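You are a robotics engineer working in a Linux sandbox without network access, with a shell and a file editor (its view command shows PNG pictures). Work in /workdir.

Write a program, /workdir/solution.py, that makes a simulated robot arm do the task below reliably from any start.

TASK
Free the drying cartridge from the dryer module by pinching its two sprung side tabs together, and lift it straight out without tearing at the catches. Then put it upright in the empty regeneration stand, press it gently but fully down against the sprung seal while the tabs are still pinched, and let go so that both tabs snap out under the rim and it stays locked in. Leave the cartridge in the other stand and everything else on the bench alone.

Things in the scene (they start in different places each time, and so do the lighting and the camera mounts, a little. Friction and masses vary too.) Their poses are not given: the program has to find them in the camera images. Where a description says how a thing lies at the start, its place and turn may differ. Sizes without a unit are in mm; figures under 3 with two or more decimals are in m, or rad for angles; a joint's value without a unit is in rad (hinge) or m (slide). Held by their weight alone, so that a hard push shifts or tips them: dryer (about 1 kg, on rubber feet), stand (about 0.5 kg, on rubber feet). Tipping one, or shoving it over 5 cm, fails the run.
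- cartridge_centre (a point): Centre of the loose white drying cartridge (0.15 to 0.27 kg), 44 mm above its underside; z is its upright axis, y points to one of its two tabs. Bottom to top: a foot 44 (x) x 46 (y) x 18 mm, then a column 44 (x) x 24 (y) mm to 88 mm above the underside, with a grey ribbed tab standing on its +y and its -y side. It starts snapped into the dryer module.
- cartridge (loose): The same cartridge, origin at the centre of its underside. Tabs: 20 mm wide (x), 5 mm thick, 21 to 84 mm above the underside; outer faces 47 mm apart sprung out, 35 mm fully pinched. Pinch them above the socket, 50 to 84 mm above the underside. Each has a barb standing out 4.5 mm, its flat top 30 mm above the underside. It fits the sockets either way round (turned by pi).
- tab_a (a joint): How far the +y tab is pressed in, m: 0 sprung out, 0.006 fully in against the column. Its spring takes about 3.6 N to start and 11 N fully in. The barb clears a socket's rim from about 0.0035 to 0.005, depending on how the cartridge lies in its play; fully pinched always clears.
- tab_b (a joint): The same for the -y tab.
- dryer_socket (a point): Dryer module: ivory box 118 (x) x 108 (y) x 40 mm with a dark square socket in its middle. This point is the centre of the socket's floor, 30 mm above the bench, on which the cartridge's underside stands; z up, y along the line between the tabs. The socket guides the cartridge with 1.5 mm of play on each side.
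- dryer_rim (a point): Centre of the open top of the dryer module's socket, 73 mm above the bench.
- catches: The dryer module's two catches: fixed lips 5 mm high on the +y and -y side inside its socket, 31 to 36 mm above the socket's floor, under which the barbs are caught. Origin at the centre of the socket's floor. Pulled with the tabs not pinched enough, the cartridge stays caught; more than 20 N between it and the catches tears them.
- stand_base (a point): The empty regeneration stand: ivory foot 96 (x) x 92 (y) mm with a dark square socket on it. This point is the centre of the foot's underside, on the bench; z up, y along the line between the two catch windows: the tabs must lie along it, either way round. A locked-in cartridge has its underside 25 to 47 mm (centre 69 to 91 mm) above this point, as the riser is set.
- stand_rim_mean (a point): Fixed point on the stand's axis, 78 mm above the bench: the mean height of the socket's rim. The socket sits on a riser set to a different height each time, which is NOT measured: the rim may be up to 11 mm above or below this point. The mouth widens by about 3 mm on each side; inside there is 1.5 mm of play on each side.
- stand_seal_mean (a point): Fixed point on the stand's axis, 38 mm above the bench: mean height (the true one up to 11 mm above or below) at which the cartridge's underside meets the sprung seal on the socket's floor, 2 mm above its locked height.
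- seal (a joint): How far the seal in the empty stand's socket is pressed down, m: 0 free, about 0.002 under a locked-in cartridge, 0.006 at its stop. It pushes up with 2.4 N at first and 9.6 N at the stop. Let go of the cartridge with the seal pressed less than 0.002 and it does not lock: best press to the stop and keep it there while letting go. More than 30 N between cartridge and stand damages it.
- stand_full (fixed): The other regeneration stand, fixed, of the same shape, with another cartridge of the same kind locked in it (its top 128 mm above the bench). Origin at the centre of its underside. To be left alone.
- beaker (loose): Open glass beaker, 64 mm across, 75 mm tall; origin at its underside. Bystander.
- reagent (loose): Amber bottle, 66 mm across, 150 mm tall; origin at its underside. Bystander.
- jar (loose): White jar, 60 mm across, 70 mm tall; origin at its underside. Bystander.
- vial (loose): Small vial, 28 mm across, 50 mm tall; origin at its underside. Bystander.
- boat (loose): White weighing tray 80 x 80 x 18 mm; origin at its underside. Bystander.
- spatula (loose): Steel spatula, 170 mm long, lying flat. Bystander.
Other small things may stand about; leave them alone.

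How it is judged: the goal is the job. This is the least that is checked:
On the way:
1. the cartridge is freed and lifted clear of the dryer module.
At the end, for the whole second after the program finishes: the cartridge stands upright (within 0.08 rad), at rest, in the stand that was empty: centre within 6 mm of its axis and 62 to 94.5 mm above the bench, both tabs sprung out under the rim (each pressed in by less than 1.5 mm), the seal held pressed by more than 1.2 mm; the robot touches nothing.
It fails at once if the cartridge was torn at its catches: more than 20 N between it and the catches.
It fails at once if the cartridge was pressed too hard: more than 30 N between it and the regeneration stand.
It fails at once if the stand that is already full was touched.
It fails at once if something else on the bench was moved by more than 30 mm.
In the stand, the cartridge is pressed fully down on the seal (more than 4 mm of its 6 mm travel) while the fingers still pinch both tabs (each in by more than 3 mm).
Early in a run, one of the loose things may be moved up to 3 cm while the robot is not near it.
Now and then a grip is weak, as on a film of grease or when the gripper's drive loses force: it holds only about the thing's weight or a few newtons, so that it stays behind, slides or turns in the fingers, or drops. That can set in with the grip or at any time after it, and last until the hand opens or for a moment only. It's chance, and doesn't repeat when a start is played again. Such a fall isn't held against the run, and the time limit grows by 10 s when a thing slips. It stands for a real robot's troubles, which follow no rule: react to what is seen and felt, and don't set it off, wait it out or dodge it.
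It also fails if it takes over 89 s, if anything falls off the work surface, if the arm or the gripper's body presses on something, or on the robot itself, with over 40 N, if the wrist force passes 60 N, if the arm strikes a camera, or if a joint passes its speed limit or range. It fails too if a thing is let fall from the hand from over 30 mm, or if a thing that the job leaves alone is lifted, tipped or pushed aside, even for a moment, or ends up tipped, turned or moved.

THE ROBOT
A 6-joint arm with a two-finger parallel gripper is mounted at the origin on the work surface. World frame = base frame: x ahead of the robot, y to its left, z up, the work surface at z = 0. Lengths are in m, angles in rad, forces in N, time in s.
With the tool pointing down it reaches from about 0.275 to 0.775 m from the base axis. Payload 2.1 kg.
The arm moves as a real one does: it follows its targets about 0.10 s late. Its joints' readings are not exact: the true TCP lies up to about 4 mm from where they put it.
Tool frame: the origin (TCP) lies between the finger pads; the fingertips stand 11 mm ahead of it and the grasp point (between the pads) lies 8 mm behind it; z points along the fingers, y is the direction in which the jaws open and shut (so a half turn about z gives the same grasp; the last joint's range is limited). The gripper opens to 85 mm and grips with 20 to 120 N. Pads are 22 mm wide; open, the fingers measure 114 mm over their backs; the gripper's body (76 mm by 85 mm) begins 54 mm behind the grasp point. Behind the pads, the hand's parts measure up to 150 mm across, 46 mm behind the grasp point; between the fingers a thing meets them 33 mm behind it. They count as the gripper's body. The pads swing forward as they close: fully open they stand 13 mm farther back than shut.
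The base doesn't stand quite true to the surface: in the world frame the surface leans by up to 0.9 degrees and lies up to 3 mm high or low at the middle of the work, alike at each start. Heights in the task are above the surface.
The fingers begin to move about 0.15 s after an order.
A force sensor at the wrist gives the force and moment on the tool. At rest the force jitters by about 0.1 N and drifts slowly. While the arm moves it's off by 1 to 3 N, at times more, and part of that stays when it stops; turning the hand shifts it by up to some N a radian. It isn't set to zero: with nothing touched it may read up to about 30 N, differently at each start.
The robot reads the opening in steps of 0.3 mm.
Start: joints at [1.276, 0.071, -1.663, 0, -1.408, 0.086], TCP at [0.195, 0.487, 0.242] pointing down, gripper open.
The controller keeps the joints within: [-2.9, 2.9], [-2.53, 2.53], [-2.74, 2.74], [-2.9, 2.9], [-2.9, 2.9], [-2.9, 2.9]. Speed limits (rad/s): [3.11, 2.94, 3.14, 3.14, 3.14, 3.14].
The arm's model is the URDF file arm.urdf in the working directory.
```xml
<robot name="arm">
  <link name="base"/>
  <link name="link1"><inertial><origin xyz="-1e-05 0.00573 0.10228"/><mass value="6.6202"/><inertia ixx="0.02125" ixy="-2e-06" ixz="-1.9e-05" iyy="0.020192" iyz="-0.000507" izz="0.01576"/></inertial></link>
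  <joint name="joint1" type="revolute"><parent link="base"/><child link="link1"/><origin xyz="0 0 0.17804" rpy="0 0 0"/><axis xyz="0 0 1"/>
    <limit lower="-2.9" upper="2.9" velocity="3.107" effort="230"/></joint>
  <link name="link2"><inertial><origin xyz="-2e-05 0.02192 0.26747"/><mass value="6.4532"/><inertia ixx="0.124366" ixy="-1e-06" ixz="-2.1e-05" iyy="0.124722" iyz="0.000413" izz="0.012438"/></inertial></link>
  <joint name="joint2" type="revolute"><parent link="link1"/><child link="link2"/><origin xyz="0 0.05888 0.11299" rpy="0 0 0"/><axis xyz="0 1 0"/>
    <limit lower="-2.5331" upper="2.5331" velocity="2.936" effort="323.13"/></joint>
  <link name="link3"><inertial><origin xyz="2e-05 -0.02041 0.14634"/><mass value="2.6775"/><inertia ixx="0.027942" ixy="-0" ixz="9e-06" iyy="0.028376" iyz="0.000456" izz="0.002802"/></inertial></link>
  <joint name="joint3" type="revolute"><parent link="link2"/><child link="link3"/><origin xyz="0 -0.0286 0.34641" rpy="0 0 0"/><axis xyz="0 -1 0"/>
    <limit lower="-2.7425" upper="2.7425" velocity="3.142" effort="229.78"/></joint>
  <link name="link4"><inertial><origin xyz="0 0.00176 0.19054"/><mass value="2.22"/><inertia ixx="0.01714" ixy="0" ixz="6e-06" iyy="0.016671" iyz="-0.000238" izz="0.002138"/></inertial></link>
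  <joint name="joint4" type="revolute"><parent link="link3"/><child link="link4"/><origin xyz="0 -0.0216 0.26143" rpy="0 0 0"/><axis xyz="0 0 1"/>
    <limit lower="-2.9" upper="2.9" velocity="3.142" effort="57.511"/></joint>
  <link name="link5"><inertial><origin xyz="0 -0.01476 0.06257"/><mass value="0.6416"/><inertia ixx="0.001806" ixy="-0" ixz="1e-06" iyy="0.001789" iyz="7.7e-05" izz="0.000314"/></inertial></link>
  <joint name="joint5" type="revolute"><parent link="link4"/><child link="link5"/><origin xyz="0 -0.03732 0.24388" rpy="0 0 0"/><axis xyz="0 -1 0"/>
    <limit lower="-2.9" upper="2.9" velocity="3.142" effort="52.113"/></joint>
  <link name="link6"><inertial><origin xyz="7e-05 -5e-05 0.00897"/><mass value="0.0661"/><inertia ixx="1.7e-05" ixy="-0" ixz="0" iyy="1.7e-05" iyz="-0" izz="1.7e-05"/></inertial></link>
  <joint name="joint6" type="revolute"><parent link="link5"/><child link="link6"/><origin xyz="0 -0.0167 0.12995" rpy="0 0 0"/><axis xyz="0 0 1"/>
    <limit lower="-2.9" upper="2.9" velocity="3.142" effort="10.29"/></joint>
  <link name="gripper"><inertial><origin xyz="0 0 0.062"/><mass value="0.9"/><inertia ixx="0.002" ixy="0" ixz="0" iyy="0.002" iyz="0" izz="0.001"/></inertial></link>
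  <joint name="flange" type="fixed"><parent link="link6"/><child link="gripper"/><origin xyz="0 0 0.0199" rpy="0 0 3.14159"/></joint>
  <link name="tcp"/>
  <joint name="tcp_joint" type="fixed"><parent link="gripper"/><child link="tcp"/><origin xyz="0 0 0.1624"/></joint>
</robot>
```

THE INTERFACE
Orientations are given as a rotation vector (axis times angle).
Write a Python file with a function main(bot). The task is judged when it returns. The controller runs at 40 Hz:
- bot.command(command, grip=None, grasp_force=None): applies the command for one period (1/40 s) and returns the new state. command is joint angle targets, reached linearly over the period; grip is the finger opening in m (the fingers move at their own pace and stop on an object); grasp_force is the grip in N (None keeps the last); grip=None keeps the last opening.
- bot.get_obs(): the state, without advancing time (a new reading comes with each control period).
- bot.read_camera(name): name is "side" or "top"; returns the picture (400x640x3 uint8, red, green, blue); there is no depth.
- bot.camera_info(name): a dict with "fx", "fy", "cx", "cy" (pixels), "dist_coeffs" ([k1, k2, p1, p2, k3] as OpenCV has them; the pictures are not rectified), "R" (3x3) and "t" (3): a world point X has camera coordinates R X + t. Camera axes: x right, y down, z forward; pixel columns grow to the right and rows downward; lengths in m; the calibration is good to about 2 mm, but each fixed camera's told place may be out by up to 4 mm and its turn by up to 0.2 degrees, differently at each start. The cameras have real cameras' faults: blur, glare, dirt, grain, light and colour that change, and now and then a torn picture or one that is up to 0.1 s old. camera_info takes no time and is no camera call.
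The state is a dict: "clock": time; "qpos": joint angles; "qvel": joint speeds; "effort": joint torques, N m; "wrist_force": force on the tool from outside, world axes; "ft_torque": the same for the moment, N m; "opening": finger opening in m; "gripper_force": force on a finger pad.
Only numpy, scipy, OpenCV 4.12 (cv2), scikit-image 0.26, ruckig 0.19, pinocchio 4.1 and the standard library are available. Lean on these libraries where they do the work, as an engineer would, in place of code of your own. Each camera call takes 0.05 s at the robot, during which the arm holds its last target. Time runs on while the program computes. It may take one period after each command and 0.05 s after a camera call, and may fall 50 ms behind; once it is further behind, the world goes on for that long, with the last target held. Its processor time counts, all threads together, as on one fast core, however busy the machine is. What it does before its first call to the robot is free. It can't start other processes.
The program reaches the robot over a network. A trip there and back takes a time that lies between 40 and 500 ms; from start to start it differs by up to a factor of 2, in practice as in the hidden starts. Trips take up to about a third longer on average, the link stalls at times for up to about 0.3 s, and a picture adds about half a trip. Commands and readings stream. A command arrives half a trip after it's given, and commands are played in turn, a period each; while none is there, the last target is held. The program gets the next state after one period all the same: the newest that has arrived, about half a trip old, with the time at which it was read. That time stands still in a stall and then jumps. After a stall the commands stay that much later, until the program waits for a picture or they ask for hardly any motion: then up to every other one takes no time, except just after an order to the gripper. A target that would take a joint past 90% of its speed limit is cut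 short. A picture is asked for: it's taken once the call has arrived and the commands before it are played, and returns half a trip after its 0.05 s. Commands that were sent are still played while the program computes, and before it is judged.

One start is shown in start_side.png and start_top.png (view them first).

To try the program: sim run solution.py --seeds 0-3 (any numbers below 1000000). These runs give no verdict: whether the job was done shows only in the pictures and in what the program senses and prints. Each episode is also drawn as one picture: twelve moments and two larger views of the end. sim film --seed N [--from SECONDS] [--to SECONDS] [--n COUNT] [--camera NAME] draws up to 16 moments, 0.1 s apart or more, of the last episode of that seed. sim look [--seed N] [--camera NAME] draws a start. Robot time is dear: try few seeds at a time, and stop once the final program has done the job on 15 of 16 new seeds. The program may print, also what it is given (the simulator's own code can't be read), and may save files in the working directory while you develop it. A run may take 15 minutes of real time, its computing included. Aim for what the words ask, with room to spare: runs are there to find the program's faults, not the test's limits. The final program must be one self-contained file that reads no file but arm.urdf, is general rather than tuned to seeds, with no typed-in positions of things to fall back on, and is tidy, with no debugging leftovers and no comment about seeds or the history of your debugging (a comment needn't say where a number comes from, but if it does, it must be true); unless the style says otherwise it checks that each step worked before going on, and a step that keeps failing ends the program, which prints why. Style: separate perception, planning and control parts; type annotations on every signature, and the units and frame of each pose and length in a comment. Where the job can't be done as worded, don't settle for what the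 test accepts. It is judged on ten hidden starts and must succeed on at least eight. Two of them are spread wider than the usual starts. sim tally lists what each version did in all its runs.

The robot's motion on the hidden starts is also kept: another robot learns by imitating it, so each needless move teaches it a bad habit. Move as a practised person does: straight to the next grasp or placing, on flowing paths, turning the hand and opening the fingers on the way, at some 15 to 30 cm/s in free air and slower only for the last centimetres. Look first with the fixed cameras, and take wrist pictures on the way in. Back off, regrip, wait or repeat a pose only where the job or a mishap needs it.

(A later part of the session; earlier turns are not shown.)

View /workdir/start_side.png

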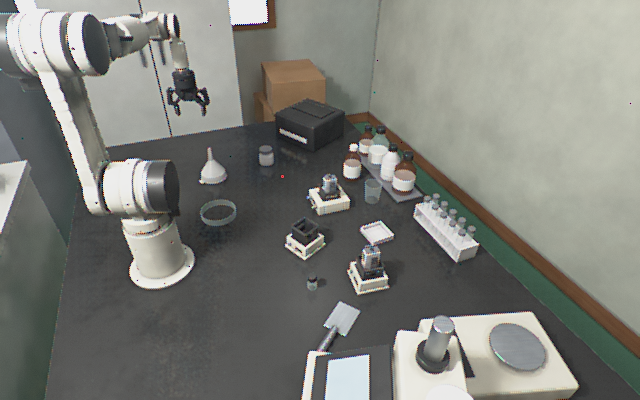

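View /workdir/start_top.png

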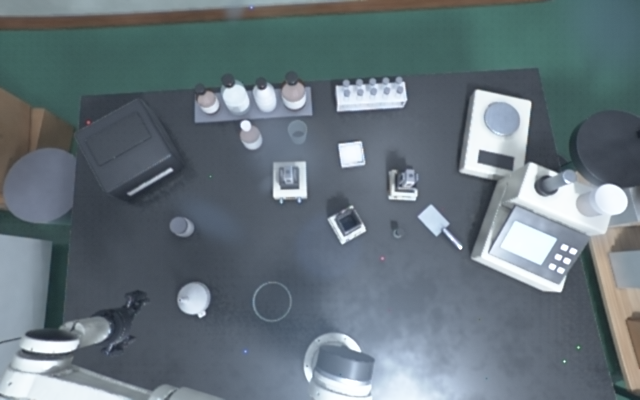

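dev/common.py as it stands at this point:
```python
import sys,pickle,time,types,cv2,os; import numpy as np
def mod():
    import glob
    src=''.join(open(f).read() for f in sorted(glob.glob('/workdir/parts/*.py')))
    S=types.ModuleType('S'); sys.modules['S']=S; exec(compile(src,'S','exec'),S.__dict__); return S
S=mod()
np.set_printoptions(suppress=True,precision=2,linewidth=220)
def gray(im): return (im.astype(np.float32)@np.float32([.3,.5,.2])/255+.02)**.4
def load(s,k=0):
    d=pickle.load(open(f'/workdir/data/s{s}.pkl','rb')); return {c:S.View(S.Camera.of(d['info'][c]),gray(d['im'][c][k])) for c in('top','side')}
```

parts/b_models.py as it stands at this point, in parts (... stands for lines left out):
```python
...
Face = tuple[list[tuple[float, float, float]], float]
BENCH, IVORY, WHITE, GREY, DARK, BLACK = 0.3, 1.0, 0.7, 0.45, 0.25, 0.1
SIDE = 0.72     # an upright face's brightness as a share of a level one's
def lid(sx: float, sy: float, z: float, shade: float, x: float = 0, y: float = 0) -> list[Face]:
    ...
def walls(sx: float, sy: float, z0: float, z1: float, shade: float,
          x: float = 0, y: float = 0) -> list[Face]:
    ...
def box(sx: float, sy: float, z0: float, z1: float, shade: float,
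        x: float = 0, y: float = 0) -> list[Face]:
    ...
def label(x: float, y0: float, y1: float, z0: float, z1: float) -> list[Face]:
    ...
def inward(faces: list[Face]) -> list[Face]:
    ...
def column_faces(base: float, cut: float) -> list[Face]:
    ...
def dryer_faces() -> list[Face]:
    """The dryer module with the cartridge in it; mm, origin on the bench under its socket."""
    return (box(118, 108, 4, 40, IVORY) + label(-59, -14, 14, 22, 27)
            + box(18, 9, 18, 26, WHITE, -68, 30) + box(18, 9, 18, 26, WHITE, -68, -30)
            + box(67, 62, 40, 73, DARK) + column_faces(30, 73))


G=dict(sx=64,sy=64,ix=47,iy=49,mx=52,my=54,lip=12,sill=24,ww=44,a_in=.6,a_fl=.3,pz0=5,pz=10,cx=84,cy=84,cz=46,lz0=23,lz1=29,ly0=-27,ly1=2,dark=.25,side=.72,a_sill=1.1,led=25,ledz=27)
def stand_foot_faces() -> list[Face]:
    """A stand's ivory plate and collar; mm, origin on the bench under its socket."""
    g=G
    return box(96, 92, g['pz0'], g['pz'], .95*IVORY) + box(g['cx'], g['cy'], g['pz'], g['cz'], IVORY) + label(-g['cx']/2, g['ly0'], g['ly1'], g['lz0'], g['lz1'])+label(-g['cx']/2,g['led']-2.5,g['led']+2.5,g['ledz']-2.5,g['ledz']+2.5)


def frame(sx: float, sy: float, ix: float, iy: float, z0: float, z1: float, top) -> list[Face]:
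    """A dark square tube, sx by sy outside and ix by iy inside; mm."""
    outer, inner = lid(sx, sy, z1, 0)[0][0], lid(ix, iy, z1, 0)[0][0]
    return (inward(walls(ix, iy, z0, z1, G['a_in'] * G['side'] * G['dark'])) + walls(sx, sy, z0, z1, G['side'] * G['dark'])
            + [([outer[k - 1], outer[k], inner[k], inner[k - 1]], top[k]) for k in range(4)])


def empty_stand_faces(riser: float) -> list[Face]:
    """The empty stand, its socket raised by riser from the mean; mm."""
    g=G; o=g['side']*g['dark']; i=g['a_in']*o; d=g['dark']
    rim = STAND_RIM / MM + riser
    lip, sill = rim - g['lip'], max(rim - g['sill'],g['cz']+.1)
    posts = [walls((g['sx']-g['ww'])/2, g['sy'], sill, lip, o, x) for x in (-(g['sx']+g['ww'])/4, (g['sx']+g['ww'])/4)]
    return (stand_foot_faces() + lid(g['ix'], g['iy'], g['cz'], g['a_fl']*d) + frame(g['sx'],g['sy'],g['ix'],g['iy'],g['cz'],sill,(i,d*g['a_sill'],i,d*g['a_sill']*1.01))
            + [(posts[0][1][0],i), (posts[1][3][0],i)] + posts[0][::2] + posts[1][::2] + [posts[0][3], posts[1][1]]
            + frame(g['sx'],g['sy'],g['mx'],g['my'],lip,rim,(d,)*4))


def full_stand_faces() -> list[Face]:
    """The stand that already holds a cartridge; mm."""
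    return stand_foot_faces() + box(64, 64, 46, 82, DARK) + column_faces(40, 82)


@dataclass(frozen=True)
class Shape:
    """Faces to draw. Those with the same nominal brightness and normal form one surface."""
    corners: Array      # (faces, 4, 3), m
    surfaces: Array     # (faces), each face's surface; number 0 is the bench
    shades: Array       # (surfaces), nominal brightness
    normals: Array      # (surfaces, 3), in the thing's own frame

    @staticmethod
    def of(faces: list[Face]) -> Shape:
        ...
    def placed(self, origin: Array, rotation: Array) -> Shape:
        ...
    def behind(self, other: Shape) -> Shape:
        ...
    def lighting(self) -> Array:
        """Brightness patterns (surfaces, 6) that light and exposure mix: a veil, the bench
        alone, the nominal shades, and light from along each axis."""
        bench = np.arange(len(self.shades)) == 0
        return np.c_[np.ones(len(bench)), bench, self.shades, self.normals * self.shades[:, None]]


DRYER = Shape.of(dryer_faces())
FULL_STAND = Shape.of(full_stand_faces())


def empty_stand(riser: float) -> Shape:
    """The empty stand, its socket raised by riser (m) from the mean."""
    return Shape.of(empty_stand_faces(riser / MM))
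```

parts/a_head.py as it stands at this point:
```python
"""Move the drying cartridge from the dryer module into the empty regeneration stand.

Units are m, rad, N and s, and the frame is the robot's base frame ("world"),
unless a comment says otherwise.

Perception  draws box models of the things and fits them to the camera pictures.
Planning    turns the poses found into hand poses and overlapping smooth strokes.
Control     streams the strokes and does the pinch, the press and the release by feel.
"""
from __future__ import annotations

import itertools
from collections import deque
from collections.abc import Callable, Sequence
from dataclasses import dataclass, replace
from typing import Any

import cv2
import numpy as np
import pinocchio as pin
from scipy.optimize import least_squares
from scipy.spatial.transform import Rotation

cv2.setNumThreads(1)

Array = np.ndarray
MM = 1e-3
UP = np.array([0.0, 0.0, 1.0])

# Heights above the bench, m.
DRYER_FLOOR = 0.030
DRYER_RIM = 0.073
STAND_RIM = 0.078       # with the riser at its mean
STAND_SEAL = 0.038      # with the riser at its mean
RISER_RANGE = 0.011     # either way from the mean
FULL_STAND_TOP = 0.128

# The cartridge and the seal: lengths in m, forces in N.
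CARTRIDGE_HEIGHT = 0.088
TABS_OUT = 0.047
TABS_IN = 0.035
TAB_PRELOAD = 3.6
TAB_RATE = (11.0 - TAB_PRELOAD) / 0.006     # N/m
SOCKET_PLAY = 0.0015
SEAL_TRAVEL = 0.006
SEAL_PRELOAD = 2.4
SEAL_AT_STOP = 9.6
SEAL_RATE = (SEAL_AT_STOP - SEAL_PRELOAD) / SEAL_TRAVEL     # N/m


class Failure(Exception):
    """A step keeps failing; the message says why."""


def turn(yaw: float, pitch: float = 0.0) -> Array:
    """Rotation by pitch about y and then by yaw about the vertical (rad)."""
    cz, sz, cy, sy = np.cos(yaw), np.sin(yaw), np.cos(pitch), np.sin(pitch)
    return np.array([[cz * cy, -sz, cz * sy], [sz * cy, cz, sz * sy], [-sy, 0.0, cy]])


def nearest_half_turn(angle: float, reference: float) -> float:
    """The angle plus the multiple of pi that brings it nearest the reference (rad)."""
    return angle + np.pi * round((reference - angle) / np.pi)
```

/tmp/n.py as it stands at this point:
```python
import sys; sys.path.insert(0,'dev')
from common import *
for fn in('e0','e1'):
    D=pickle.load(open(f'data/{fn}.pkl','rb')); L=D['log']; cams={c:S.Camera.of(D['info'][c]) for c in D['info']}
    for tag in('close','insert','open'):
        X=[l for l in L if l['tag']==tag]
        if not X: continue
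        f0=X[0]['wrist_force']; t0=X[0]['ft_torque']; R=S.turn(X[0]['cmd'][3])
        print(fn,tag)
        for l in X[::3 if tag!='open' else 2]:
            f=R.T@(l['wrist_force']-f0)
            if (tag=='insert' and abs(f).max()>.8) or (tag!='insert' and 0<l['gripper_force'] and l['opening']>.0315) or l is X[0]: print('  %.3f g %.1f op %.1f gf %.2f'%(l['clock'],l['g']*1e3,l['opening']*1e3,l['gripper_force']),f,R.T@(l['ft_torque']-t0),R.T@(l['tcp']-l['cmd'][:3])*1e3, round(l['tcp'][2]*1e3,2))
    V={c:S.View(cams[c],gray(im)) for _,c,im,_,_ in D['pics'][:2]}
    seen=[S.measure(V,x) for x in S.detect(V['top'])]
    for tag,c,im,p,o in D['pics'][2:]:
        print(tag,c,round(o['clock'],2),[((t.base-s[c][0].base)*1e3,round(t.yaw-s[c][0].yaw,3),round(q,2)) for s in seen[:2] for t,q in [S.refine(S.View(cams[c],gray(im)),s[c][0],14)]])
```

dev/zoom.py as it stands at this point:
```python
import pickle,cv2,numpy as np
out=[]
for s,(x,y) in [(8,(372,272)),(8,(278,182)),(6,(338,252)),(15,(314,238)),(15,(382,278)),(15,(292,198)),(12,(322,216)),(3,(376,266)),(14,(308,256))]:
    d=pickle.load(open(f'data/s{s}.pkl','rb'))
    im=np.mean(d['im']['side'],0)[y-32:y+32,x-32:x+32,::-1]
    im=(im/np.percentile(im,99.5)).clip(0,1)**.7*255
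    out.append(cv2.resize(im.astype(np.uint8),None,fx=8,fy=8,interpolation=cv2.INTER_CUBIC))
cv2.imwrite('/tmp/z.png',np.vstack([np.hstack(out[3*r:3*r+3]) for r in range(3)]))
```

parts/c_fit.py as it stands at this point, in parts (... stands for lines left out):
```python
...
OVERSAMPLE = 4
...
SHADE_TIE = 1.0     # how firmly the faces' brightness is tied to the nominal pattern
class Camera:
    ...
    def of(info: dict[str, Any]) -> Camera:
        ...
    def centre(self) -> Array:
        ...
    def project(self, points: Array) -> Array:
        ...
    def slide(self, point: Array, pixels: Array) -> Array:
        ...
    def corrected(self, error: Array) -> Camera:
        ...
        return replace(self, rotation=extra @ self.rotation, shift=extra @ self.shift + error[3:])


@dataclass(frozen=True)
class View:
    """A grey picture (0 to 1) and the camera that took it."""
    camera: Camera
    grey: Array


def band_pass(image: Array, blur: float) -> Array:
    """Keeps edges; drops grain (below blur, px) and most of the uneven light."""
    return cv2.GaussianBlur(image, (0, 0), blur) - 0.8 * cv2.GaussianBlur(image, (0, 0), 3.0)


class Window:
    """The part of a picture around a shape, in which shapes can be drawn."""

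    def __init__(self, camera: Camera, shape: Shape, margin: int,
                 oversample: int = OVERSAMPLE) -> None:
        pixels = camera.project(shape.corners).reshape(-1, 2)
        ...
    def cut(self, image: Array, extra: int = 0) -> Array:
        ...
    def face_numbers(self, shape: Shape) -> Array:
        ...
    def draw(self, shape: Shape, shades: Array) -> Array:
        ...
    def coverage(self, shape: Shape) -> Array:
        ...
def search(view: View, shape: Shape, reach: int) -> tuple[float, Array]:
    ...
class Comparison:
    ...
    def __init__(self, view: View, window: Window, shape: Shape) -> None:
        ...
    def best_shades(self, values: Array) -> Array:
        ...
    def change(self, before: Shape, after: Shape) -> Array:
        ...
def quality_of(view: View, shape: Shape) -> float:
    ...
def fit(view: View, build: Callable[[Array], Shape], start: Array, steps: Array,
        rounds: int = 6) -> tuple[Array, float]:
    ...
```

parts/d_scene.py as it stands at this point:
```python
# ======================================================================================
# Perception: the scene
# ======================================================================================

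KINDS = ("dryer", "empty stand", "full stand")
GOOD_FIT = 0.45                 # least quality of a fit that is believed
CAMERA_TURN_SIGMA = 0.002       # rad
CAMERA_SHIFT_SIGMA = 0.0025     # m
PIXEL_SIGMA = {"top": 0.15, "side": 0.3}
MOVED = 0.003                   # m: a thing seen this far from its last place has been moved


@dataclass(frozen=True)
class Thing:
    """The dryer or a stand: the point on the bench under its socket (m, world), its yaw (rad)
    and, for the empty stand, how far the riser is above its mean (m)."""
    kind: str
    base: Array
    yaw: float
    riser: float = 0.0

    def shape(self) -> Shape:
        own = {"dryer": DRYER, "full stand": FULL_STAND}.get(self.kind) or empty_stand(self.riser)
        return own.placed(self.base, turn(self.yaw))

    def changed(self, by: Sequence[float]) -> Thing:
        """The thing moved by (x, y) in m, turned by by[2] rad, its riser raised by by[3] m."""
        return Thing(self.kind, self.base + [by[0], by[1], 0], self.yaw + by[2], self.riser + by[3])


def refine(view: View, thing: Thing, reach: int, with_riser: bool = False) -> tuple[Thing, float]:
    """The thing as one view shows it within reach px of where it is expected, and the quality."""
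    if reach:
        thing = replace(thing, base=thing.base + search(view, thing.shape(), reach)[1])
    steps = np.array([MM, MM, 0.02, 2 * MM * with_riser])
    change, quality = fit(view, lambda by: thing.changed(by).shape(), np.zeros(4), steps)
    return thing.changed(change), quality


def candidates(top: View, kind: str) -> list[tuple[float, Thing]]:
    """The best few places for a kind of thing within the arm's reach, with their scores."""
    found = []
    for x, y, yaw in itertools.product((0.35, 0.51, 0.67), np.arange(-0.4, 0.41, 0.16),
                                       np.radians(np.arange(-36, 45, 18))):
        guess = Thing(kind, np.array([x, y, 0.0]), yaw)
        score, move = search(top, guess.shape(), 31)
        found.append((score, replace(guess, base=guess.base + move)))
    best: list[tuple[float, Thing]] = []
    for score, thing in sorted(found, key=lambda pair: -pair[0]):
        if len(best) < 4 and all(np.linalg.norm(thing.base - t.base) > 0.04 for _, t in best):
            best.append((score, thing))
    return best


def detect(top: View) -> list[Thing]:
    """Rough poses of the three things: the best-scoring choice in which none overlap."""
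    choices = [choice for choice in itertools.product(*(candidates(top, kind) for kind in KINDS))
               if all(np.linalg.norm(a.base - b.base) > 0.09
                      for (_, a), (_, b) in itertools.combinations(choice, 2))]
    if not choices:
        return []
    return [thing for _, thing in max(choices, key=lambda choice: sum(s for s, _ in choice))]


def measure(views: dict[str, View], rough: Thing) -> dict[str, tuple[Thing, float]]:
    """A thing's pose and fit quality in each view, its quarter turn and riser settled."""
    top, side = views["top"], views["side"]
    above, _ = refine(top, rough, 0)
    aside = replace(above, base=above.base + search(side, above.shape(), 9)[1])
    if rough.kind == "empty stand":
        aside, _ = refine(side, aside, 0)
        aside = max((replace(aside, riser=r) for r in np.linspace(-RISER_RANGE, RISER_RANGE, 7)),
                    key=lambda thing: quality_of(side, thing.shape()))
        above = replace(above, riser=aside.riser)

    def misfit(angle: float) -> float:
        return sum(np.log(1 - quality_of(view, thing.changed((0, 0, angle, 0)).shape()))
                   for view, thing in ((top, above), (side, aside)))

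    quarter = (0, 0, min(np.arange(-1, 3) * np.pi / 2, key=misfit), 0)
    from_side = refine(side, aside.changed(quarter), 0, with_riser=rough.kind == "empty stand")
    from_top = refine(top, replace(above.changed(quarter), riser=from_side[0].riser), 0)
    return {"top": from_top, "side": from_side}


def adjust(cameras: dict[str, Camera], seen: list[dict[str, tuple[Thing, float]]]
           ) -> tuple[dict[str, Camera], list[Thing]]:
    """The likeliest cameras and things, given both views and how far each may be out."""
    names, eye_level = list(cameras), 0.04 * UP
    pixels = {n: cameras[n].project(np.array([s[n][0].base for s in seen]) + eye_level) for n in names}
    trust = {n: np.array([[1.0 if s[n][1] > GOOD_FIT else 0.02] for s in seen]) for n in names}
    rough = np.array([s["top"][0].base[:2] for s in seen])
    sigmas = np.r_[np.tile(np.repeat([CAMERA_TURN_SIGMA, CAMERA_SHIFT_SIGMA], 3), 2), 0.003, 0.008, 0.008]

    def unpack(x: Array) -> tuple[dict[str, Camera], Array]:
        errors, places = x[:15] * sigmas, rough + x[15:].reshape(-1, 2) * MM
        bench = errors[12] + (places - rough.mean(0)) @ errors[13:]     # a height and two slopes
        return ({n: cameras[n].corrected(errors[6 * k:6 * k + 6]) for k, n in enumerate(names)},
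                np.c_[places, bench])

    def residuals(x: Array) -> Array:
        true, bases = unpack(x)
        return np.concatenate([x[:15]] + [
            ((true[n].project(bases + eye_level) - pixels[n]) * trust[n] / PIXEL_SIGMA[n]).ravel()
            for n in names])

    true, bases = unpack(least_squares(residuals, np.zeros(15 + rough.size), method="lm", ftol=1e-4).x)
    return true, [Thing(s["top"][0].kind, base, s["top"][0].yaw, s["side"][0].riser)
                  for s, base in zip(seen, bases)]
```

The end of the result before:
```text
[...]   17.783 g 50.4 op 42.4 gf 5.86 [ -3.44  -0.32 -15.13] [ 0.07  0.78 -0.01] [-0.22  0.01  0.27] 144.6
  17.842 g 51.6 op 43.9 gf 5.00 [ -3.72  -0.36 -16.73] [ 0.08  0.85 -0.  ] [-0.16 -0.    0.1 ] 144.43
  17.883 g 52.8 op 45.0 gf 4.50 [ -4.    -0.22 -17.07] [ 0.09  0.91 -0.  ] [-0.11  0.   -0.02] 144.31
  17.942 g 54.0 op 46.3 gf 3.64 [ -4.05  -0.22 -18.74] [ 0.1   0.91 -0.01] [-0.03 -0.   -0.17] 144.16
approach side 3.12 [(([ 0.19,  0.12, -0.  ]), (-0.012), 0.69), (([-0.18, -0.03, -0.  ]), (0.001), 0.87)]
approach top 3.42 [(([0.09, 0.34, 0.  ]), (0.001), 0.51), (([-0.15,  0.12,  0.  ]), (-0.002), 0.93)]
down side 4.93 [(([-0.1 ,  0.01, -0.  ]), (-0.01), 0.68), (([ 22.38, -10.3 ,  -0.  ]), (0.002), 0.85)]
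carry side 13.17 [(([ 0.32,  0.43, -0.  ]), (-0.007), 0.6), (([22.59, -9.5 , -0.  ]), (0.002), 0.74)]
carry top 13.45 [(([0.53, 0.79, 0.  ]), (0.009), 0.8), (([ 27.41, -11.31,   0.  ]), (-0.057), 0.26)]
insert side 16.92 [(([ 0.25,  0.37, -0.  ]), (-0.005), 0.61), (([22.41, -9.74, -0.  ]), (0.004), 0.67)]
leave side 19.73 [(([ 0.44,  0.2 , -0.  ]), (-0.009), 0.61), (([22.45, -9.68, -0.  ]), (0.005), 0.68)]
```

```bash
cd /workdir; python3 - <<'E'
s=open('parts/b_models.py').read()
a=s.index("G=dict("); b=s.index("def full_stand_faces")
s=s[:a]+'''def stand_foot_faces() -> list[Face]:
    """A stand's ivory plate and collar; mm, origin on the bench under its socket."""
    return (box(96, 92, 7.5, 11.5, 0.95 * IVORY) + box(85, 85, 11.5, 46, IVORY)
            + label(-42.5, -27, 1, 23.5, 29) + label(-42.5, 23, 28, 19.5, 24.5))


def socket_faces(z0: float, z1: float, tops: Sequence[float]) -> list[Face]:
    """A length of a stand's socket, with the brightness of its -x, -y, +x and +y tops; mm."""
    outer, inner = lid(63, 63.5, z1, 0)[0][0], lid(50, 50, z1, 0)[0][0]
    return (inward(walls(50, 50, z0, z1, BLACK)) + walls(63, 63.5, z0, z1, 0.34)
            + [([outer[k - 1], outer[k], inner[k], inner[k - 1]], tops[k]) for k in range(4)])


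def empty_stand_faces(riser: float) -> list[Face]:
    """The empty stand, its socket raised by riser from the mean; mm."""
    rim = STAND_RIM / MM + riser
    lintel, sill = rim - 8.5, max(rim - 26, 46.1)       # top and bottom of the catch windows
    front, back = (walls(6.5, 63.5, sill, lintel, 0.34, x) for x in (-28.25, 28.25))
    between = [(front[1][0], BLACK), (back[3][0], BLACK), *front[::2], *back[::2], front[3], back[1]]
    return (stand_foot_faces() + lid(50, 50, 46, 0.05)
            + socket_faces(46, sill, (0.05, 0.3, 0.05, 0.31)) + between
            + socket_faces(lintel, rim, [0.29] * 4))


def held_faces() -> list[Face]:
    """The pinched cartridge and the fingers on it, seen from -y; mm, origin at its underside."""
    tip = GRIP_HEIGHT / MM - 10
    return (box(22, 14, tip, 105, BLACK, y=24.5) + box(44, 46, 0, 18, 1.1 * WHITE)
            + box(20, 5, 21, 84, GREY, y=15) + box(44, 24, 18, 88, WHITE)
            + box(20, 5, 21, 84, GREY, y=-15) + box(22, 14, tip, 105, BLACK, y=-24.5))


'''+s[b:]
s=s.replace("FULL_STAND = Shape","HELD = Shape.of(held_faces())\nFULL_STAND = Shape")
open('parts/b_models.py','w').write(s)
s=open('parts/a_head.py').read()
s=s.replace("\n\nclass Failure","\nGRIP_HEIGHT = 0.069     # m, of the TCP above the cartridge's underside\n\n\nclass Failure",1)
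open('parts/a_head.py','w').write(s)
E
cat > /tmp/n.py <<'E'
import sys; sys.path.insert(0,'dev')
from common import *
T=[]
for fn in('e0','e1'):
    D=pickle.load(open(f'data/{fn}.pkl','rb')); L=D['log']; cams={c:S.Camera.of(D['info'][c]) for c in D['info']}
    V={c:S.View(cams[c],gray(im)) for _,c,im,_,_ in D['pics'][:2]}
    seen=[S.measure(V,x) for x in S.detect(V['top'])]; tc,(dr,sd,fu)=S.adjust(cams,seen); print(sd)
    g=[l for l in L if l['tag']=='close'][-1]['cmd']; bias=g[:3]-dr.base-[0,0,.03]+[0,0,.002]
    _,c,im,p,o=D['pics'][5]; v=S.View(tc[c],gray(im)); sd,q=S.refine(v,sd,14); st=sd.shape()
    c0=p[:3]-bias; yaw=S.nearest_half_turn(p[3],0); ax=tc[c].rotation[:2]
    build=lambda x: st.behind(S.HELD.placed(c0+x[:2]@ax,S.turn(yaw,x[2])))
    print(S.search(v,S.HELD.placed(c0,S.turn(yaw)),8))
    for x0 in ([0,0,0],[.003,0,0],[-.003,0,0],[0,.004,0],[0,-.004,0],[0,.008,0]):
        t=time.time(); x,q=S.fit(v,build,np.array(x0,float),np.array([1e-3,1e-3,0.0]),8); print(x*1e3,q,time.time()-t)
    sh=build(x); w=S.Window(v.camera,sh,6); w.size=np.array([60,90]); C=S.Comparison(v,w,sh)
    a=w.cut(v.grey); b=cv2.GaussianBlur(w.draw(sh,C.shades),(0,0),.6); b+=np.median(a-b); ab=np.hstack([a,b]); ab=(ab-a.min())/(a.max()-a.min())
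    T.append(cv2.resize(ab.clip(0,1)*255,None,fx=7,fy=7,interpolation=cv2.INTER_CUBIC).clip(0,255).astype(np.uint8))
cv2.imwrite('/tmp/z.png',np.hstack(T))
E
export OMP_NUM_THREADS=1 OPENBLAS_NUM_THREADS=1; python3 /tmp/n.py
```

View /tmp/z.png

```text
Thing(kind='empty stand', base=array([ 0.6 , -0.23, -0.  ]), yaw=np.float64(-0.6049713848287006), riser=np.float64(0.004744637788808825))
(0.4477553069591522, array([ 0., -0., -0.]))
[-0.07  0.93  0.  ] 0.6680564552469047 0.03770041465759277
[-0.06  0.88  0.  ] 0.6684571344600791 0.04805469512939453
[-0.06  0.91  0.  ] 0.668794915920875 0.053435564041137695
[-0.06  0.91  0.  ] 0.6688065320215133 0.03394484519958496
[-0.04  0.91  0.  ] 0.6687440799976458 0.11855292320251465
[-0.04  0.89  0.  ] 0.6690092293010041 0.10169148445129395
Thing(kind='empty stand', base=array([ 0.48, -0.03, -0.  ]), yaw=np.float64(0.047046753084419426), riser=np.float64(0.002086167756564103))
(0.4937228858470917, array([ 0., -0.,  0.]))
[ 2.4 -1.3  0. ] 0.7641455355717746 0.0630655288696289
[ 2.33 -1.47  0.  ] 0.7632113579102151 0.06602621078491211
[ 2.35 -1.4   0.  ] 0.7614855065052868 0.0830235481262207
[ 2.37 -1.44  0.  ] 0.7613379532926939 0.09357929229736328
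[ 2.39 -1.94  0.  ] 0.7609710018714847 0.08098530769348145
[ 2.34 -1.4   0.  ] 0.7617360996346041 0.12685012817382812
```

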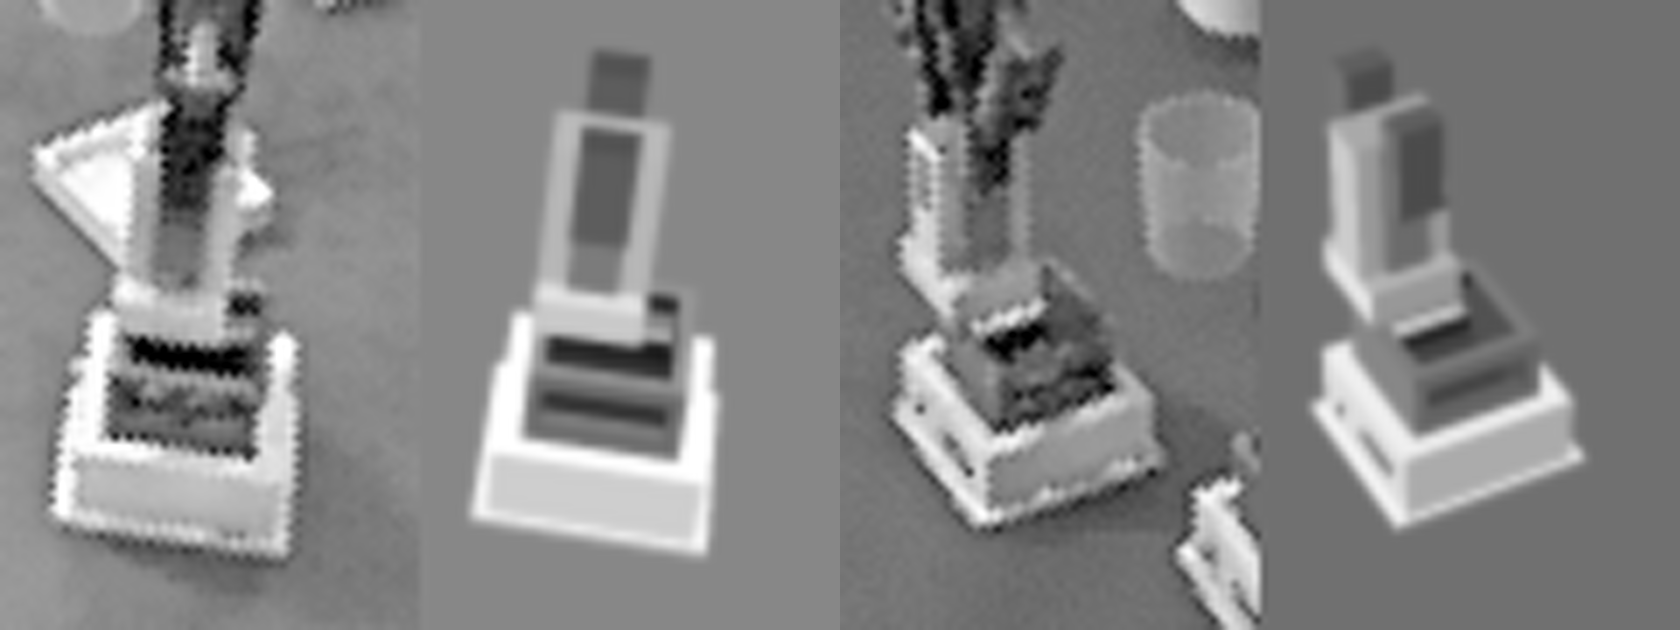

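```bash
cd /workdir; python3 - <<'E'
s=open('parts/b_models.py').read()
a=s.index("def held_faces"); b=s.index("def full_stand_faces")
s=s[:a]+'''def pinched_faces() -> list[Face]:
    """The cartridge with its tabs pinched, to be seen from -y; mm, origin at its underside."""
    return (box(44, 46, 0, 18, 1.1 * WHITE) + box(20, 5, 21, 84, GREY, y=15)
            + box(44, 24, 18, 88, WHITE) + box(20, 5, 21, 84, GREY, y=-15))


'''+s[b:]
s=s.replace("HELD = Shape.of(held_faces())","PINCHED = Shape.of(pinched_faces())\nNEAR_FINGER = Shape.of(box(22, 14, -10, 45, BLACK, y=-24.5))    # origin at the TCP")
open('parts/b_models.py','w').write(s)
s=open('parts/c_fit.py').read()
s=s.replace("PRE=.8\nBLUR=.95\n","PICTURE_BLUR, MODEL_BLUR = 0.8, 0.95    # px\n").replace(", PRE)",", PICTURE_BLUR)").replace(", BLUR)",", MODEL_BLUR)")
s=s.replace('''    grey: Array

''','''    grey: Array

    @staticmethod
    def of(camera: Camera, picture: Array) -> View:
        """The brightness is compressed, so that edges in the dark sockets count too."""
        return View(camera, (picture.astype(np.float32) @ np.float32([0.3, 0.5, 0.2]) / 255 + 0.02) ** 0.4)

''',1)
open('parts/c_fit.py','w').write(s)
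s=open('parts/d_scene.py').read()
s=s.replace("np.linspace(-RISER_RANGE, RISER_RANGE, 7)","np.linspace(-RISER_RANGE, RISER_RANGE, 8) + 0.003")
s+='''def follow(side: View, thing: Thing) -> Thing | None:
    """The thing where it stands now, or None if the picture does not show it."""
    now, quality = refine(side, thing, 15)
    if quality < GOOD_FIT:
        return None
    return now if np.linalg.norm(now.base - thing.base) > MOVED else thing


def see_held(side: View, stand: Thing, underside: Array, yaw: float) -> tuple[Array, float] | None:
    """How far the held cartridge is from where it should be (m, world), and its pitch (rad).

    The camera does not see depth, so the displacement is the likeliest that fits the picture.
    """
    sight = (underside - side.camera.centre) / np.linalg.norm(underside - side.camera.centre)
    across = np.cross(sight, UP) / np.linalg.norm(np.cross(sight, UP))
    axes = np.array([across, np.cross(across, sight)])      # right and up in the picture
    facing = nearest_half_turn(yaw, np.arctan2(-sight[0], sight[1]))
    backdrop = stand.shape()

    def build(x: Array) -> Shape:
        finger = NEAR_FINGER.placed(underside + GRIP_HEIGHT * UP + x[3:] @ axes, turn(facing))
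        return backdrop.behind(PINCHED.placed(underside + x[:2] @ axes, turn(facing, x[2]))).behind(finger)

    starts = [np.array([0, -drop, 0, 0, 0]) for drop in np.arange(0, 0.021, 0.004)]
    start = max(starts, key=lambda x: quality_of(side, build(x)))
    x, quality = fit(side, build, start, np.array([MM, MM, 0.02, MM, MM]), rounds=7)
    print('   held', x * 1e3, quality)
    if quality < GOOD_FIT:
        return None
    slid = x[1] < -0.004
    spread = np.diag([0.002, 0.002, 0.02 if slid else 0.0015]) ** 2
    gain = spread @ axes.T @ np.linalg.inv(axes @ spread @ axes.T + 0.0007 ** 2 * np.eye(2))
    return gain @ x[:2], x[2] * np.cos(facing - yaw)


'''
open('parts/d_scene.py','w').write(s)
s=open('parts/a_head.py').read()
s=s.replace("import pinocchio as pin\n","import pinocchio as pin\nimport ruckig\n")
s=s.replace('''def turn(''','''class Mishap(Exception):
    """A step did not work; the job can be taken up again."""


def turn(''',1)
open('parts/a_head.py','w').write(s)
E
cat > parts/e_plan.py <<'E'
# ======================================================================================
# Planning
# ======================================================================================
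# A hand pose is (x, y, z, yaw, pitch): the TCP in m, world, and the turn of the hand from
# pointing straight down, in rad. The jaws move along the y axis of turn(yaw, pitch).

PERIOD = 1 / 40             # s
FREE_SPEED = 0.28           # m/s
NEAR_SPEED = 0.12           # m/s, beside the cartridge
ACCELERATION = 0.9          # m/s^2
JERK = 5.0                  # m/s^3
TURN_ARM = 0.2              # m: a turn is paced like a move of a point this far from the axis
CARRY_HEIGHT = 0.165        # m, of the cartridge's underside above the bench
ABOVE_CARTRIDGE = 0.05      # m, of the open hand above its gripping place, clear of the top
ABOVE_RIM = 0.028           # m, of the cartridge's underside above the stand's rim
POINTING_DOWN = np.diag([-1.0, 1.0, -1.0])


class Kinematics:
    """Joint angles (rad) to hand poses and back."""

    def __init__(self) -> None:
        self.model = pin.buildModelFromUrdf("arm.urdf")
        self.data = self.model.createData()
        self.tcp = self.model.getFrameId("tcp")

    def frame(self, joints: Array) -> pin.SE3:
        pin.framesForwardKinematics(self.model, self.data, joints)
        return self.data.oMf[self.tcp].copy()

    def pose(self, joints: Array) -> Array:
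        frame = self.frame(joints)
        yaw, pitch, _ = Rotation.from_matrix(frame.rotation @ POINTING_DOWN).as_euler("ZYX")
        return np.r_[frame.translation, yaw, pitch]

    def joints(self, pose: Array, near: Array) -> Array:
        """The joint angles for a hand pose, found from nearby ones."""
        rotation, joints = turn(pose[3], pose[4]) @ POINTING_DOWN, near
        for _ in range(10):
            frame = self.frame(joints)
            error = np.r_[pose[:3] - frame.translation, pin.log3(rotation @ frame.rotation.T)]
            if np.linalg.norm(error) < 1e-6:
                break
            jacobian = pin.computeFrameJacobian(self.model, self.data, joints, self.tcp,
                                                pin.LOCAL_WORLD_ALIGNED)
            joints = joints + np.linalg.solve(jacobian, error)
        if np.abs(joints - near).max() > 0.065 or np.any(np.abs(joints) > self.model.upperPositionLimit):
            raise Failure("the arm cannot reach where it has to go")
        return joints


def hand_yaw(tabs_yaw: float, place: Array, now: float) -> float:
    """The hand yaw (rad) across the tabs that needs least turning and keeps the wrist in range."""
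    mid_range = np.arctan2(place[1], place[0]) - np.pi
    return nearest_half_turn(tabs_yaw, np.clip(now, mid_range - 0.9, mid_range + 0.9))


def stroke(change: Array, speed: float = FREE_SPEED) -> Array:
    """A straight jerk-limited move by a pose change: the part done after each period, (n, 5)."""
    length = max(np.linalg.norm(change[:3]), TURN_ARM * np.abs(change[3:]).max(), 1e-5)
    request, path = ruckig.InputParameter(1), ruckig.Trajectory(1)
    request.current_position, request.target_position = [0.0], [length]
    request.max_velocity, request.max_acceleration, request.max_jerk = [speed], [ACCELERATION], [JERK]
    ruckig.Ruckig(1).calculate(request, path)
    times = np.minimum(np.arange(1, path.duration / PERIOD + 1) * PERIOD, path.duration)
    return np.outer([path.at_time(t)[0][0] / length for t in times], change)


def upward(height: float, speed: float = FREE_SPEED) -> Array:
    """A vertical stroke (m)."""
    return stroke(np.array([0, 0, height, 0, 0]), speed)


def overlay(*parts: tuple[int, Array]) -> Array:
    """The sum of strokes, each begun after its number of periods."""
    count = max(begin + len(part) for begin, part in parts)
    return sum(np.pad(np.vstack([np.zeros((1, 5)), part]), ((begin, count - begin - len(part)), (0, 0)),
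                      "edge")[1:] for begin, part in parts)


def arch(start: Array, goal: Array, top: float, straight: float = 0.0) -> Array:
    """Poses from start up to the height top (m), across and down to goal in one flowing move.

    The hand first rises by straight (m) without moving sideways or turning.
    """
    rise, fall = upward(max(top - start[2], 0)), upward(goal[2] - max(top, start[2]))
    across = stroke((goal - start) * [1, 1, 0, 1, 1])
    begin = int(np.sum(rise[:, 2] < straight)) if straight else 0
    return start + overlay((0, rise), (begin, across), (max(begin + len(across) + 4 - len(fall), 0), fall))


def pad_lag(opening: float) -> float:
    """How far (m) the pads stand back from their shut place at an opening (m)."""
    link, shut = 0.057, -0.103      # the fingers' link length (m) and the sine of its shut angle
    return link * (np.sqrt(1 - shut ** 2) - np.sqrt(1 - (shut + opening / 2 / link) ** 2))


E
cat > parts/f_control.py <<'E'
# ======================================================================================
# Control
# ======================================================================================

GRIP_FORCE = 30.0           # N
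OPEN = 0.078                # m, opening on the way to the cartridge
SQUEEZE = 0.027             # m, opening ordered for the pinch
FIRM_PAD_FORCE = 15.0       # N: above the tab springs' force, so both tabs are at their stops
ARM_STIFFNESS = 11e3        # N/m, of the joint servos as felt vertically at the hand
PRESS_FORCE = 12.0          # N: more than the seal's spring gives, so it is at its stop
MOUTH = (-0.003, 0.007)     # m below the rim as seen: where the cartridge may meet the mouth
MOUTH_LEAD = 0.0024         # m: a target this far beyond the hand cannot press with 30 N
TRIES = 5


class Robot:
    """The arm as a stream of hand poses, with its latest readings."""

    def __init__(self, bot: Any, kinematics: Kinematics) -> None:
        self.bot, self.kinematics = bot, kinematics
        self.state = bot.get_obs()
        self.joints = np.array(self.state["qpos"])
        self.pose = kinematics.pose(self.joints)        # the hand pose last ordered
        self.grip = float(self.state["opening"])        # the opening last ordered, m

    @property
    def position(self) -> Array:
        """The TCP (m, world) when the readings were taken."""
        return self.kinematics.frame(np.array(self.state["qpos"])).translation

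    @property
    def wrench(self) -> Array:
        """Force (N) and moment (N m) on the tool, world axes, with the sensor's offset."""
        return np.r_[self.state["wrist_force"], self.state["ft_torque"]]

    @property
    def opening(self) -> float:
        return float(self.state["opening"])

    @property
    def pad_force(self) -> float:
        return float(self.state["gripper_force"])

    def step(self, pose: Array | None = None, grip: float | None = None) -> None:
        """Order a hand pose and an opening (m) for one period; None keeps the last."""
        if pose is not None:
            self.joints, self.pose = self.kinematics.joints(pose, self.joints), np.array(pose)
        if grip is not None:
            self.grip = grip
        self.state = self.bot.command(self.joints, grip, GRIP_FORCE)

    def run(self, poses: Array, check: Callable[[], None] | None = None) -> None:
        """Follow the poses. If check raises a Mishap, brake along them and pass it on."""
        for k, pose in enumerate(poses):
            self.step(pose)
            try:
                if check:
                    check()
            except Mishap:
                for index in k + np.cumsum(np.linspace(0.9, 0.1, 9)):
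                    self.step(np.array([np.interp(index, np.arange(len(poses)), c) for c in poses.T]))
                raise

    def wait_for(self, done: Callable[[], bool], seconds: float) -> bool:
        """Hold still until done, but no longer than so many seconds."""
        for _ in range(round(seconds / PERIOD)):
            if done():
                return True
            self.step()
        return done()

    def look(self, name: str, camera: Camera) -> View:
        picture = self.bot.read_camera(name)
        self.state = self.bot.get_obs()
        return View.of(camera, picture)


def touch_tabs(robot: Robot, descent: Array) -> float:
    """Lower the hand around the cartridge and close it until a pad meets a tab.

    Returns how far the cartridge lies from the hand's middle along the jaws (m).
    """
    along_pads = turn(descent[-1, 3])[:, 0]
    untouched = deque([robot.wrench], maxlen=4)
    for k in range(len(descent) + 120):
        pose = descent[min(k, len(descent) - 1)]
        grip = robot.grip
        if pose[2] - descent[-1, 2] < 0.01:     # the fingertips are beside the tabs
            grip -= (0.06 if grip > 0.064 else 0.028) * PERIOD
        robot.step(pose, max(grip, min(TABS_OUT - 0.002, robot.opening - 0.002), SQUEEZE))
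        felt = robot.wrench - np.mean(untouched, 0)
        if felt[2] > 15:
            raise Mishap("a finger landed on the cartridge")
        if robot.pad_force < 0.15:
            untouched.append(robot.wrench)
        elif k >= len(descent):
            return np.sign(felt[3:] @ along_pads) * max(robot.opening - TABS_OUT, 0) / 2
    raise Mishap("the fingers closed on nothing")


def squeeze(robot: Robot, sideways: float) -> None:
    """Centre the hand on the tabs (a move of sideways, m) and press them in.

    The hand rises as the pads swing forward, so that they do not push the cartridge down.
    """
    centring = stroke(np.r_[sideways * turn(robot.pose[3])[:, 1], 0, 0])
    robot.run(robot.pose + centring)
    start, first = robot.pose, robot.grip
    for grip in np.linspace(first, SQUEEZE, 15)[1:]:
        swing = pad_lag(min(first, TABS_OUT)) - pad_lag(np.clip(grip, 0.031, TABS_OUT))
        robot.step(start + [0, 0, max(swing, 0), 0, 0], grip)


def is_pinched(robot: Robot) -> bool:
    """Whether the fingers hold both tabs fully in (the pads give by some mm)."""
    return robot.pad_force > FIRM_PAD_FORCE and SQUEEZE + 0.001 < robot.opening < TABS_IN


def check_held(robot: Robot) -> None:
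    if robot.pad_force < 0.3 or robot.opening < SQUEEZE + 0.001:
        raise Mishap("the cartridge slipped out of the fingers")


def blocked_side(felt: Array) -> Array:
    """Level unit vector (world) from the held cartridge's axis to where its foot is pushed up."""
    lever = 0.1624 + GRIP_HEIGHT      # m, from the sensor down to the foot
    contact = np.array([-(felt[4] + lever * felt[0]), felt[3] - lever * felt[1]])
    return contact / (np.linalg.norm(contact) + 1e-9)


def press_home(robot: Robot, rim: float) -> None:
    """Lower the cartridge into the stand and press the seal to its stop.

    rim is the hand's height (m, world) at which the cartridge's underside is level with the rim.
    The readings come late, so the force is bounded by how far the target may lead the hand.
    """
    bottom = STAND_RIM - STAND_SEAL + SEAL_TRAVEL
    untouched = deque([robot.wrench], maxlen=12)
    recent: deque[tuple[float, float]] = deque(maxlen=30)
    speed, push, blocks, pressed = 0.0, PRESS_FORCE + 1, 0, 0
    for _ in range(round(25 / PERIOD)):
        check_held(robot)
        depth, ordered = rim - robot.position[2], rim - robot.pose[2]
        if depth < MOUTH[0] - 0.002:
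            untouched.append(robot.wrench)
        felt = robot.wrench - np.median(untouched, 0)
        on_seal = depth > bottom - 0.018
        recent.append((depth, felt[2]))
        stuck = len(recent) == recent.maxlen and depth - recent[0][0] < 0.0004 and min(f for _, f in recent) > 4

        pressed = pressed + 1 if on_seal and felt[2] > PRESS_FORCE else 0
        if pressed >= 3 and is_pinched(robot):
            print('   pressed', (depth - bottom) * 1e3, felt)
            return
        if depth > bottom + 0.006 or (depth > 0.016 and not is_pinched(robot)):
            raise Mishap("the grip gave way in the stand")
        if stuck and not on_seal:
            blocks += 1
            print('   blocked', depth, felt)
            if blocks > 4:
                raise Failure("the cartridge will not go into the stand")
            aside = stroke(np.r_[-0.003 * blocked_side(felt), 0, 0, 0])
            robot.run(robot.pose + overlay((0, upward(ordered - depth + 0.002)), (5, aside)))
            robot.wait_for(lambda: rim - robot.position[2] < depth - 0.0015, 1.0)
            recent.clear()
            speed = 0.0
            continue

        if depth < MOUTH[1]:
            limit = max(MOUTH[0], depth) + MOUTH_LEAD
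            pace = 0.007 + np.sqrt(0.3 * max(MOUTH[0] - ordered, 0))
        else:
            spring_left = np.clip((SEAL_AT_STOP - felt[2]) / SEAL_RATE, 0, SEAL_TRAVEL)
            push = min(push + 6 * PERIOD * (spring_left == 0), 20)
            limit, pace = depth + spring_left + push / ARM_STIFFNESS, 0.02
        if felt[2] > (PRESS_FORCE if on_seal else 7):
            pace = 0.0
        speed = np.clip((limit - ordered) / 0.08, 0, min(pace, speed + 0.3 * PERIOD))
        yielding = np.clip(0.0005 * (felt[:2] - np.clip(felt[:2], -1, 1)), -0.004, 0.004)
        robot.step(robot.pose + np.r_[yielding, -speed, 0, 0] * PERIOD)
    raise Failure("the seal could not be pressed down")


def let_go(robot: Robot) -> bool:
    """Open the fingers, keeping the seal down, and withdraw. True if both tabs sprang out.

    A tab that is held in by the rim stops following its pad, and the pads then feel less.
    """
    start, shares = robot.pose, []

    def feel_tabs() -> None:
        if 0.0425 < robot.opening < 0.0458:
            shares.append(robot.pad_force / (TAB_PRELOAD + TAB_RATE * (TABS_OUT - robot.opening) / 2))

    for grip in np.r_[np.linspace(0.03, 0.049, 18), np.linspace(0.051, 0.066, 7)]:
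        swing = pad_lag(np.clip(grip, TABS_IN, TABS_OUT)) - pad_lag(TABS_IN)
        robot.step(start - [0, 0, 0.6 * swing, 0, 0], grip)
        feel_tabs()
    robot.run(robot.pose + upward(ABOVE_CARTRIDGE), feel_tabs)
    print('   tabs', np.round(shares, 2))
    return not shares or np.median(shares) > 0.75


E
cat > parts/g_job.py <<'E'
# ======================================================================================
# The job
# ======================================================================================

class Job:
    """The steps of the job, and what is known about the scene."""

    def __init__(self, robot: Robot) -> None:
        self.robot = robot
        self.cameras, self.dryer, self.stand = self.survey()
        self.offset = np.zeros(3)   # m, world: a place by the arm's joints less that by the cameras

    def survey(self) -> tuple[dict[str, Camera], Thing, Thing]:
        """Find the dryer and the empty stand with both cameras."""
        cameras = {name: Camera.of(self.robot.bot.camera_info(name)) for name in ("top", "side")}
        for _ in range(TRIES):
            views = {name: self.robot.look(name, camera) for name, camera in cameras.items()}
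            seen = [measure(views, rough) for rough in detect(views["top"])]
            if seen and all(quality > GOOD_FIT for s in seen[:2] for _, quality in s.values()):
                cameras, (dryer, stand, _) = adjust(cameras, seen)
                return cameras, dryer, stand
        raise Failure("the dryer and the empty stand cannot be made out")

    def look(self) -> View:
        return self.robot.look("side", self.cameras["side"])

    def find_again(self, thing: Thing) -> tuple[Thing, View]:
        for _ in range(TRIES):
            view = self.look()
            now = follow(view, thing)
            if now:
                return now, view
        raise Failure(f"the {thing.kind} is no longer to be seen")

    def hand_for(self, underside: Array, yaw: float) -> Array:
        """The hand pose that holds the cartridge with its underside at a place (m, world)."""
        return np.r_[underside + self.offset + GRIP_HEIGHT * UP, hand_yaw(yaw, underside, self.robot.pose[3]), 0]

    def grip_at(self, underside: Array, yaw: float) -> None:
        robot = self.robot
        descent = arch(robot.pose, self.hand_for(underside, yaw), robot.pose[2])
        squeeze(robot, touch_tabs(robot, descent))
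        self.offset = robot.pose[:3] - underside - GRIP_HEIGHT * UP
        print('   offset', self.offset * 1e3)
        if not robot.wait_for(lambda: is_pinched(robot), 1.2):
            raise Mishap("the tabs were not pinched fully in")

    def rim(self) -> Array:
        return self.stand.base + (STAND_RIM + self.stand.riser) * UP

    def run(self) -> None:
        robot = self.robot
        above = self.hand_for(self.dryer.base + (DRYER_FLOOR + ABOVE_CARTRIDGE) * UP, self.dryer.yaw)
        robot.step(grip=OPEN)
        robot.run(arch(robot.pose, above, robot.pose[2]))
        self.dryer, _ = self.find_again(self.dryer)
        self.grip_at(self.dryer.base + DRYER_FLOOR * UP, self.dryer.yaw)
        self.stand = follow(self.look(), self.stand) or self.stand
        hover = self.rim() + ABOVE_RIM * UP
        robot.run(arch(robot.pose, self.hand_for(hover, self.stand.yaw), CARRY_HEIGHT + GRIP_HEIGHT + self.offset[2],
                       DRYER_RIM - DRYER_FLOOR + 0.01), lambda: check_held(robot))
        robot.wait_for(lambda: False, 0.15)
        self.stand, view = self.find_again(self.stand)
        held = see_held(view, self.stand, hover, robot.pose[3])
        print('   ', held, self.dryer, self.stand)
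        if held:
            self.offset -= held[0]
        goal = self.hand_for(self.rim(), self.stand.yaw)
        robot.run(robot.pose + stroke((goal - robot.pose) * [1, 1, 0, 1, 1]))
        press_home(robot, goal[2])
        print('   locked', let_go(robot))


def main(bot: Any) -> None:
    try:
        Job(Robot(bot, Kinematics())).run()
    except (Failure, Mishap) as failure:
        print(f"Gave up: {failure}.")
E
cat > dev/logged.py <<'E'
import sys,pickle,types,time; import numpy as np
S=types.ModuleType('S'); sys.modules['S']=S; exec(compile(open('/workdir/solution.py').read(),'solution.py','exec'),S.__dict__)
np.set_printoptions(suppress=True,precision=4,linewidth=200)
class Proxy:
    def __init__(s,bot): s.b=bot; s.L=dict(log=[],pics=[],info={c:bot.camera_info(c) for c in('top','side')}); s.r=None
    def tag(s):
        f=sys._getframe(2)
        if s.r is None or 'kinematics' in dir(f.f_locals.get('self')): s.r=f.f_locals.get('self')
        while f.f_code.co_qualname.startswith('Robot.'): f=f.f_back
        return f.f_code.co_name
    def camera_info(s,c): return s.b.camera_info(c)
    def get_obs(s): return s.b.get_obs()
    def read_camera(s,c):
        im=s.b.read_camera(c); t=s.tag(); s.L['pics'].append((t,c,im,s.r.pose.copy(),s.b.get_obs())); return im
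    def command(s,q,grip=None,grasp_force=None):
        t=s.tag(); o=s.b.command(q,grip,grasp_force)
        s.L['log'].append(dict(o,tag=t,cmd=s.r.pose.copy(),g=s.r.grip,tcp=s.r.kinematics.frame(o['qpos']).translation)); return o
def main(bot):
    p=Proxy(bot)
    try: S.main(p)
    finally:
        fn=f"data/r_{abs(hash(tuple(np.round(p.L['info']['top']['t'],6))))%10**8}.pkl"; pickle.dump(p.L,open(fn,'wb')); print(fn)
E
cat > dev/go.sh <<'E'
cd /workdir; cat parts/*.py > solution.py; sim run ${2:-dev/logged.py} --seeds $1 > /tmp/out.txt; grep -v 'drawn\|data/r_' /tmp/out.txt | sed 's/np.float64//g; s/array//g; s/(forces smoothed.*limit)//'
awk '/^seed [0-9]+:/{s=$2; sub(":","",s)} /data\/r_/{print "mv",$1,"data/r" s ".pkl"}' /tmp/out.txt | sh
E
bash dev/go.sh 0-2
```

```text
seed 0: ran (17.43 s, 0.31 s of it while the program computed)
  peaks : {'wrist_N': 12.61, 'joint_speed': 0.5}
  printed:
       offset [-1.2318 -1.8709  1.6604]
       held [  0.3065   0.0312 -13.1814   0.1156   8.749 ] 0.7681007423192207
        (([ 0.0002, -0.0001,  0.    ]), (0.013181423800913868)) Thing(kind='dryer', base=([ 0.4865,  0.264 , -0.0006]), yaw=(-0.5822696379394398), riser=(0.0)) Thing(kind='empty stand', base=([ 0.602 , -0.2435, -0.0034]), yaw=(-0.6029273945268374), riser=(0.004696743726482889))
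       pressed -1.651359052042653 [-2.0382  0.4845 12.7182  0.0129  0.5772  0.0129]
       tabs [0.92 0.93]
       locked True
seed 1: ran (15.91 s, 0.3 s of it while the program computed)
  peaks : {'wrist_N': 15.99, 'joint_speed': 0.18}
  printed:
       offset [ 2.5338 -4.2756  1.9755]
       held [ 2.2694  0.1994 11.6726 -0.0129  6.5791] 0.7707630465454529
        (([ 0.0019, -0.0007,  0.0001]), (-0.011672560351748485)) Thing(kind='dryer', base=([ 0.4413,  0.3562, -0.0018]), yaw=(0.5349827499843155), riser=(0.0)) Thing(kind='empty stand', base=([ 0.5063, -0.0458, -0.0042]), yaw=(0.04633034413150717), riser=(0.0019981370156704863))
       pressed -0.701205423773818 [-2.9304  1.4819 14.0177  0.2165  0.6323 -0.0029]
       tabs [0.92 0.92 0.94]
       locked True
seed 2: ran (17.93 s, 0.33 s of it while the program computed)
  peaks : {'wrist_N': 14.39, 'joint_speed': 0.44}
  printed:
       offset [-2.5914 -4.8399  1.9755]
       held [ 6.0192  1.4563 -8.2483  2.0188  4.4632] 0.7766824796675551
        (([ 0.005 , -0.0023,  0.0006]), (0.008248323016928759)) Thing(kind='dryer', base=([ 0.5319,  0.1377, -0.0005]), yaw=(-0.4915731570501073), riser=(0.0)) Thing(kind='empty stand', base=([ 0.5356, -0.3463, -0.0005]), yaw=(-0.41642211596354434), riser=(0.008848913480747445))
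       pressed 1.0229027553364385 [-0.9683  2.9857 14.0574  0.4686  0.2115 -0.0057]
       tabs [0.91 0.92 0.94]
       locked True
3 run
```

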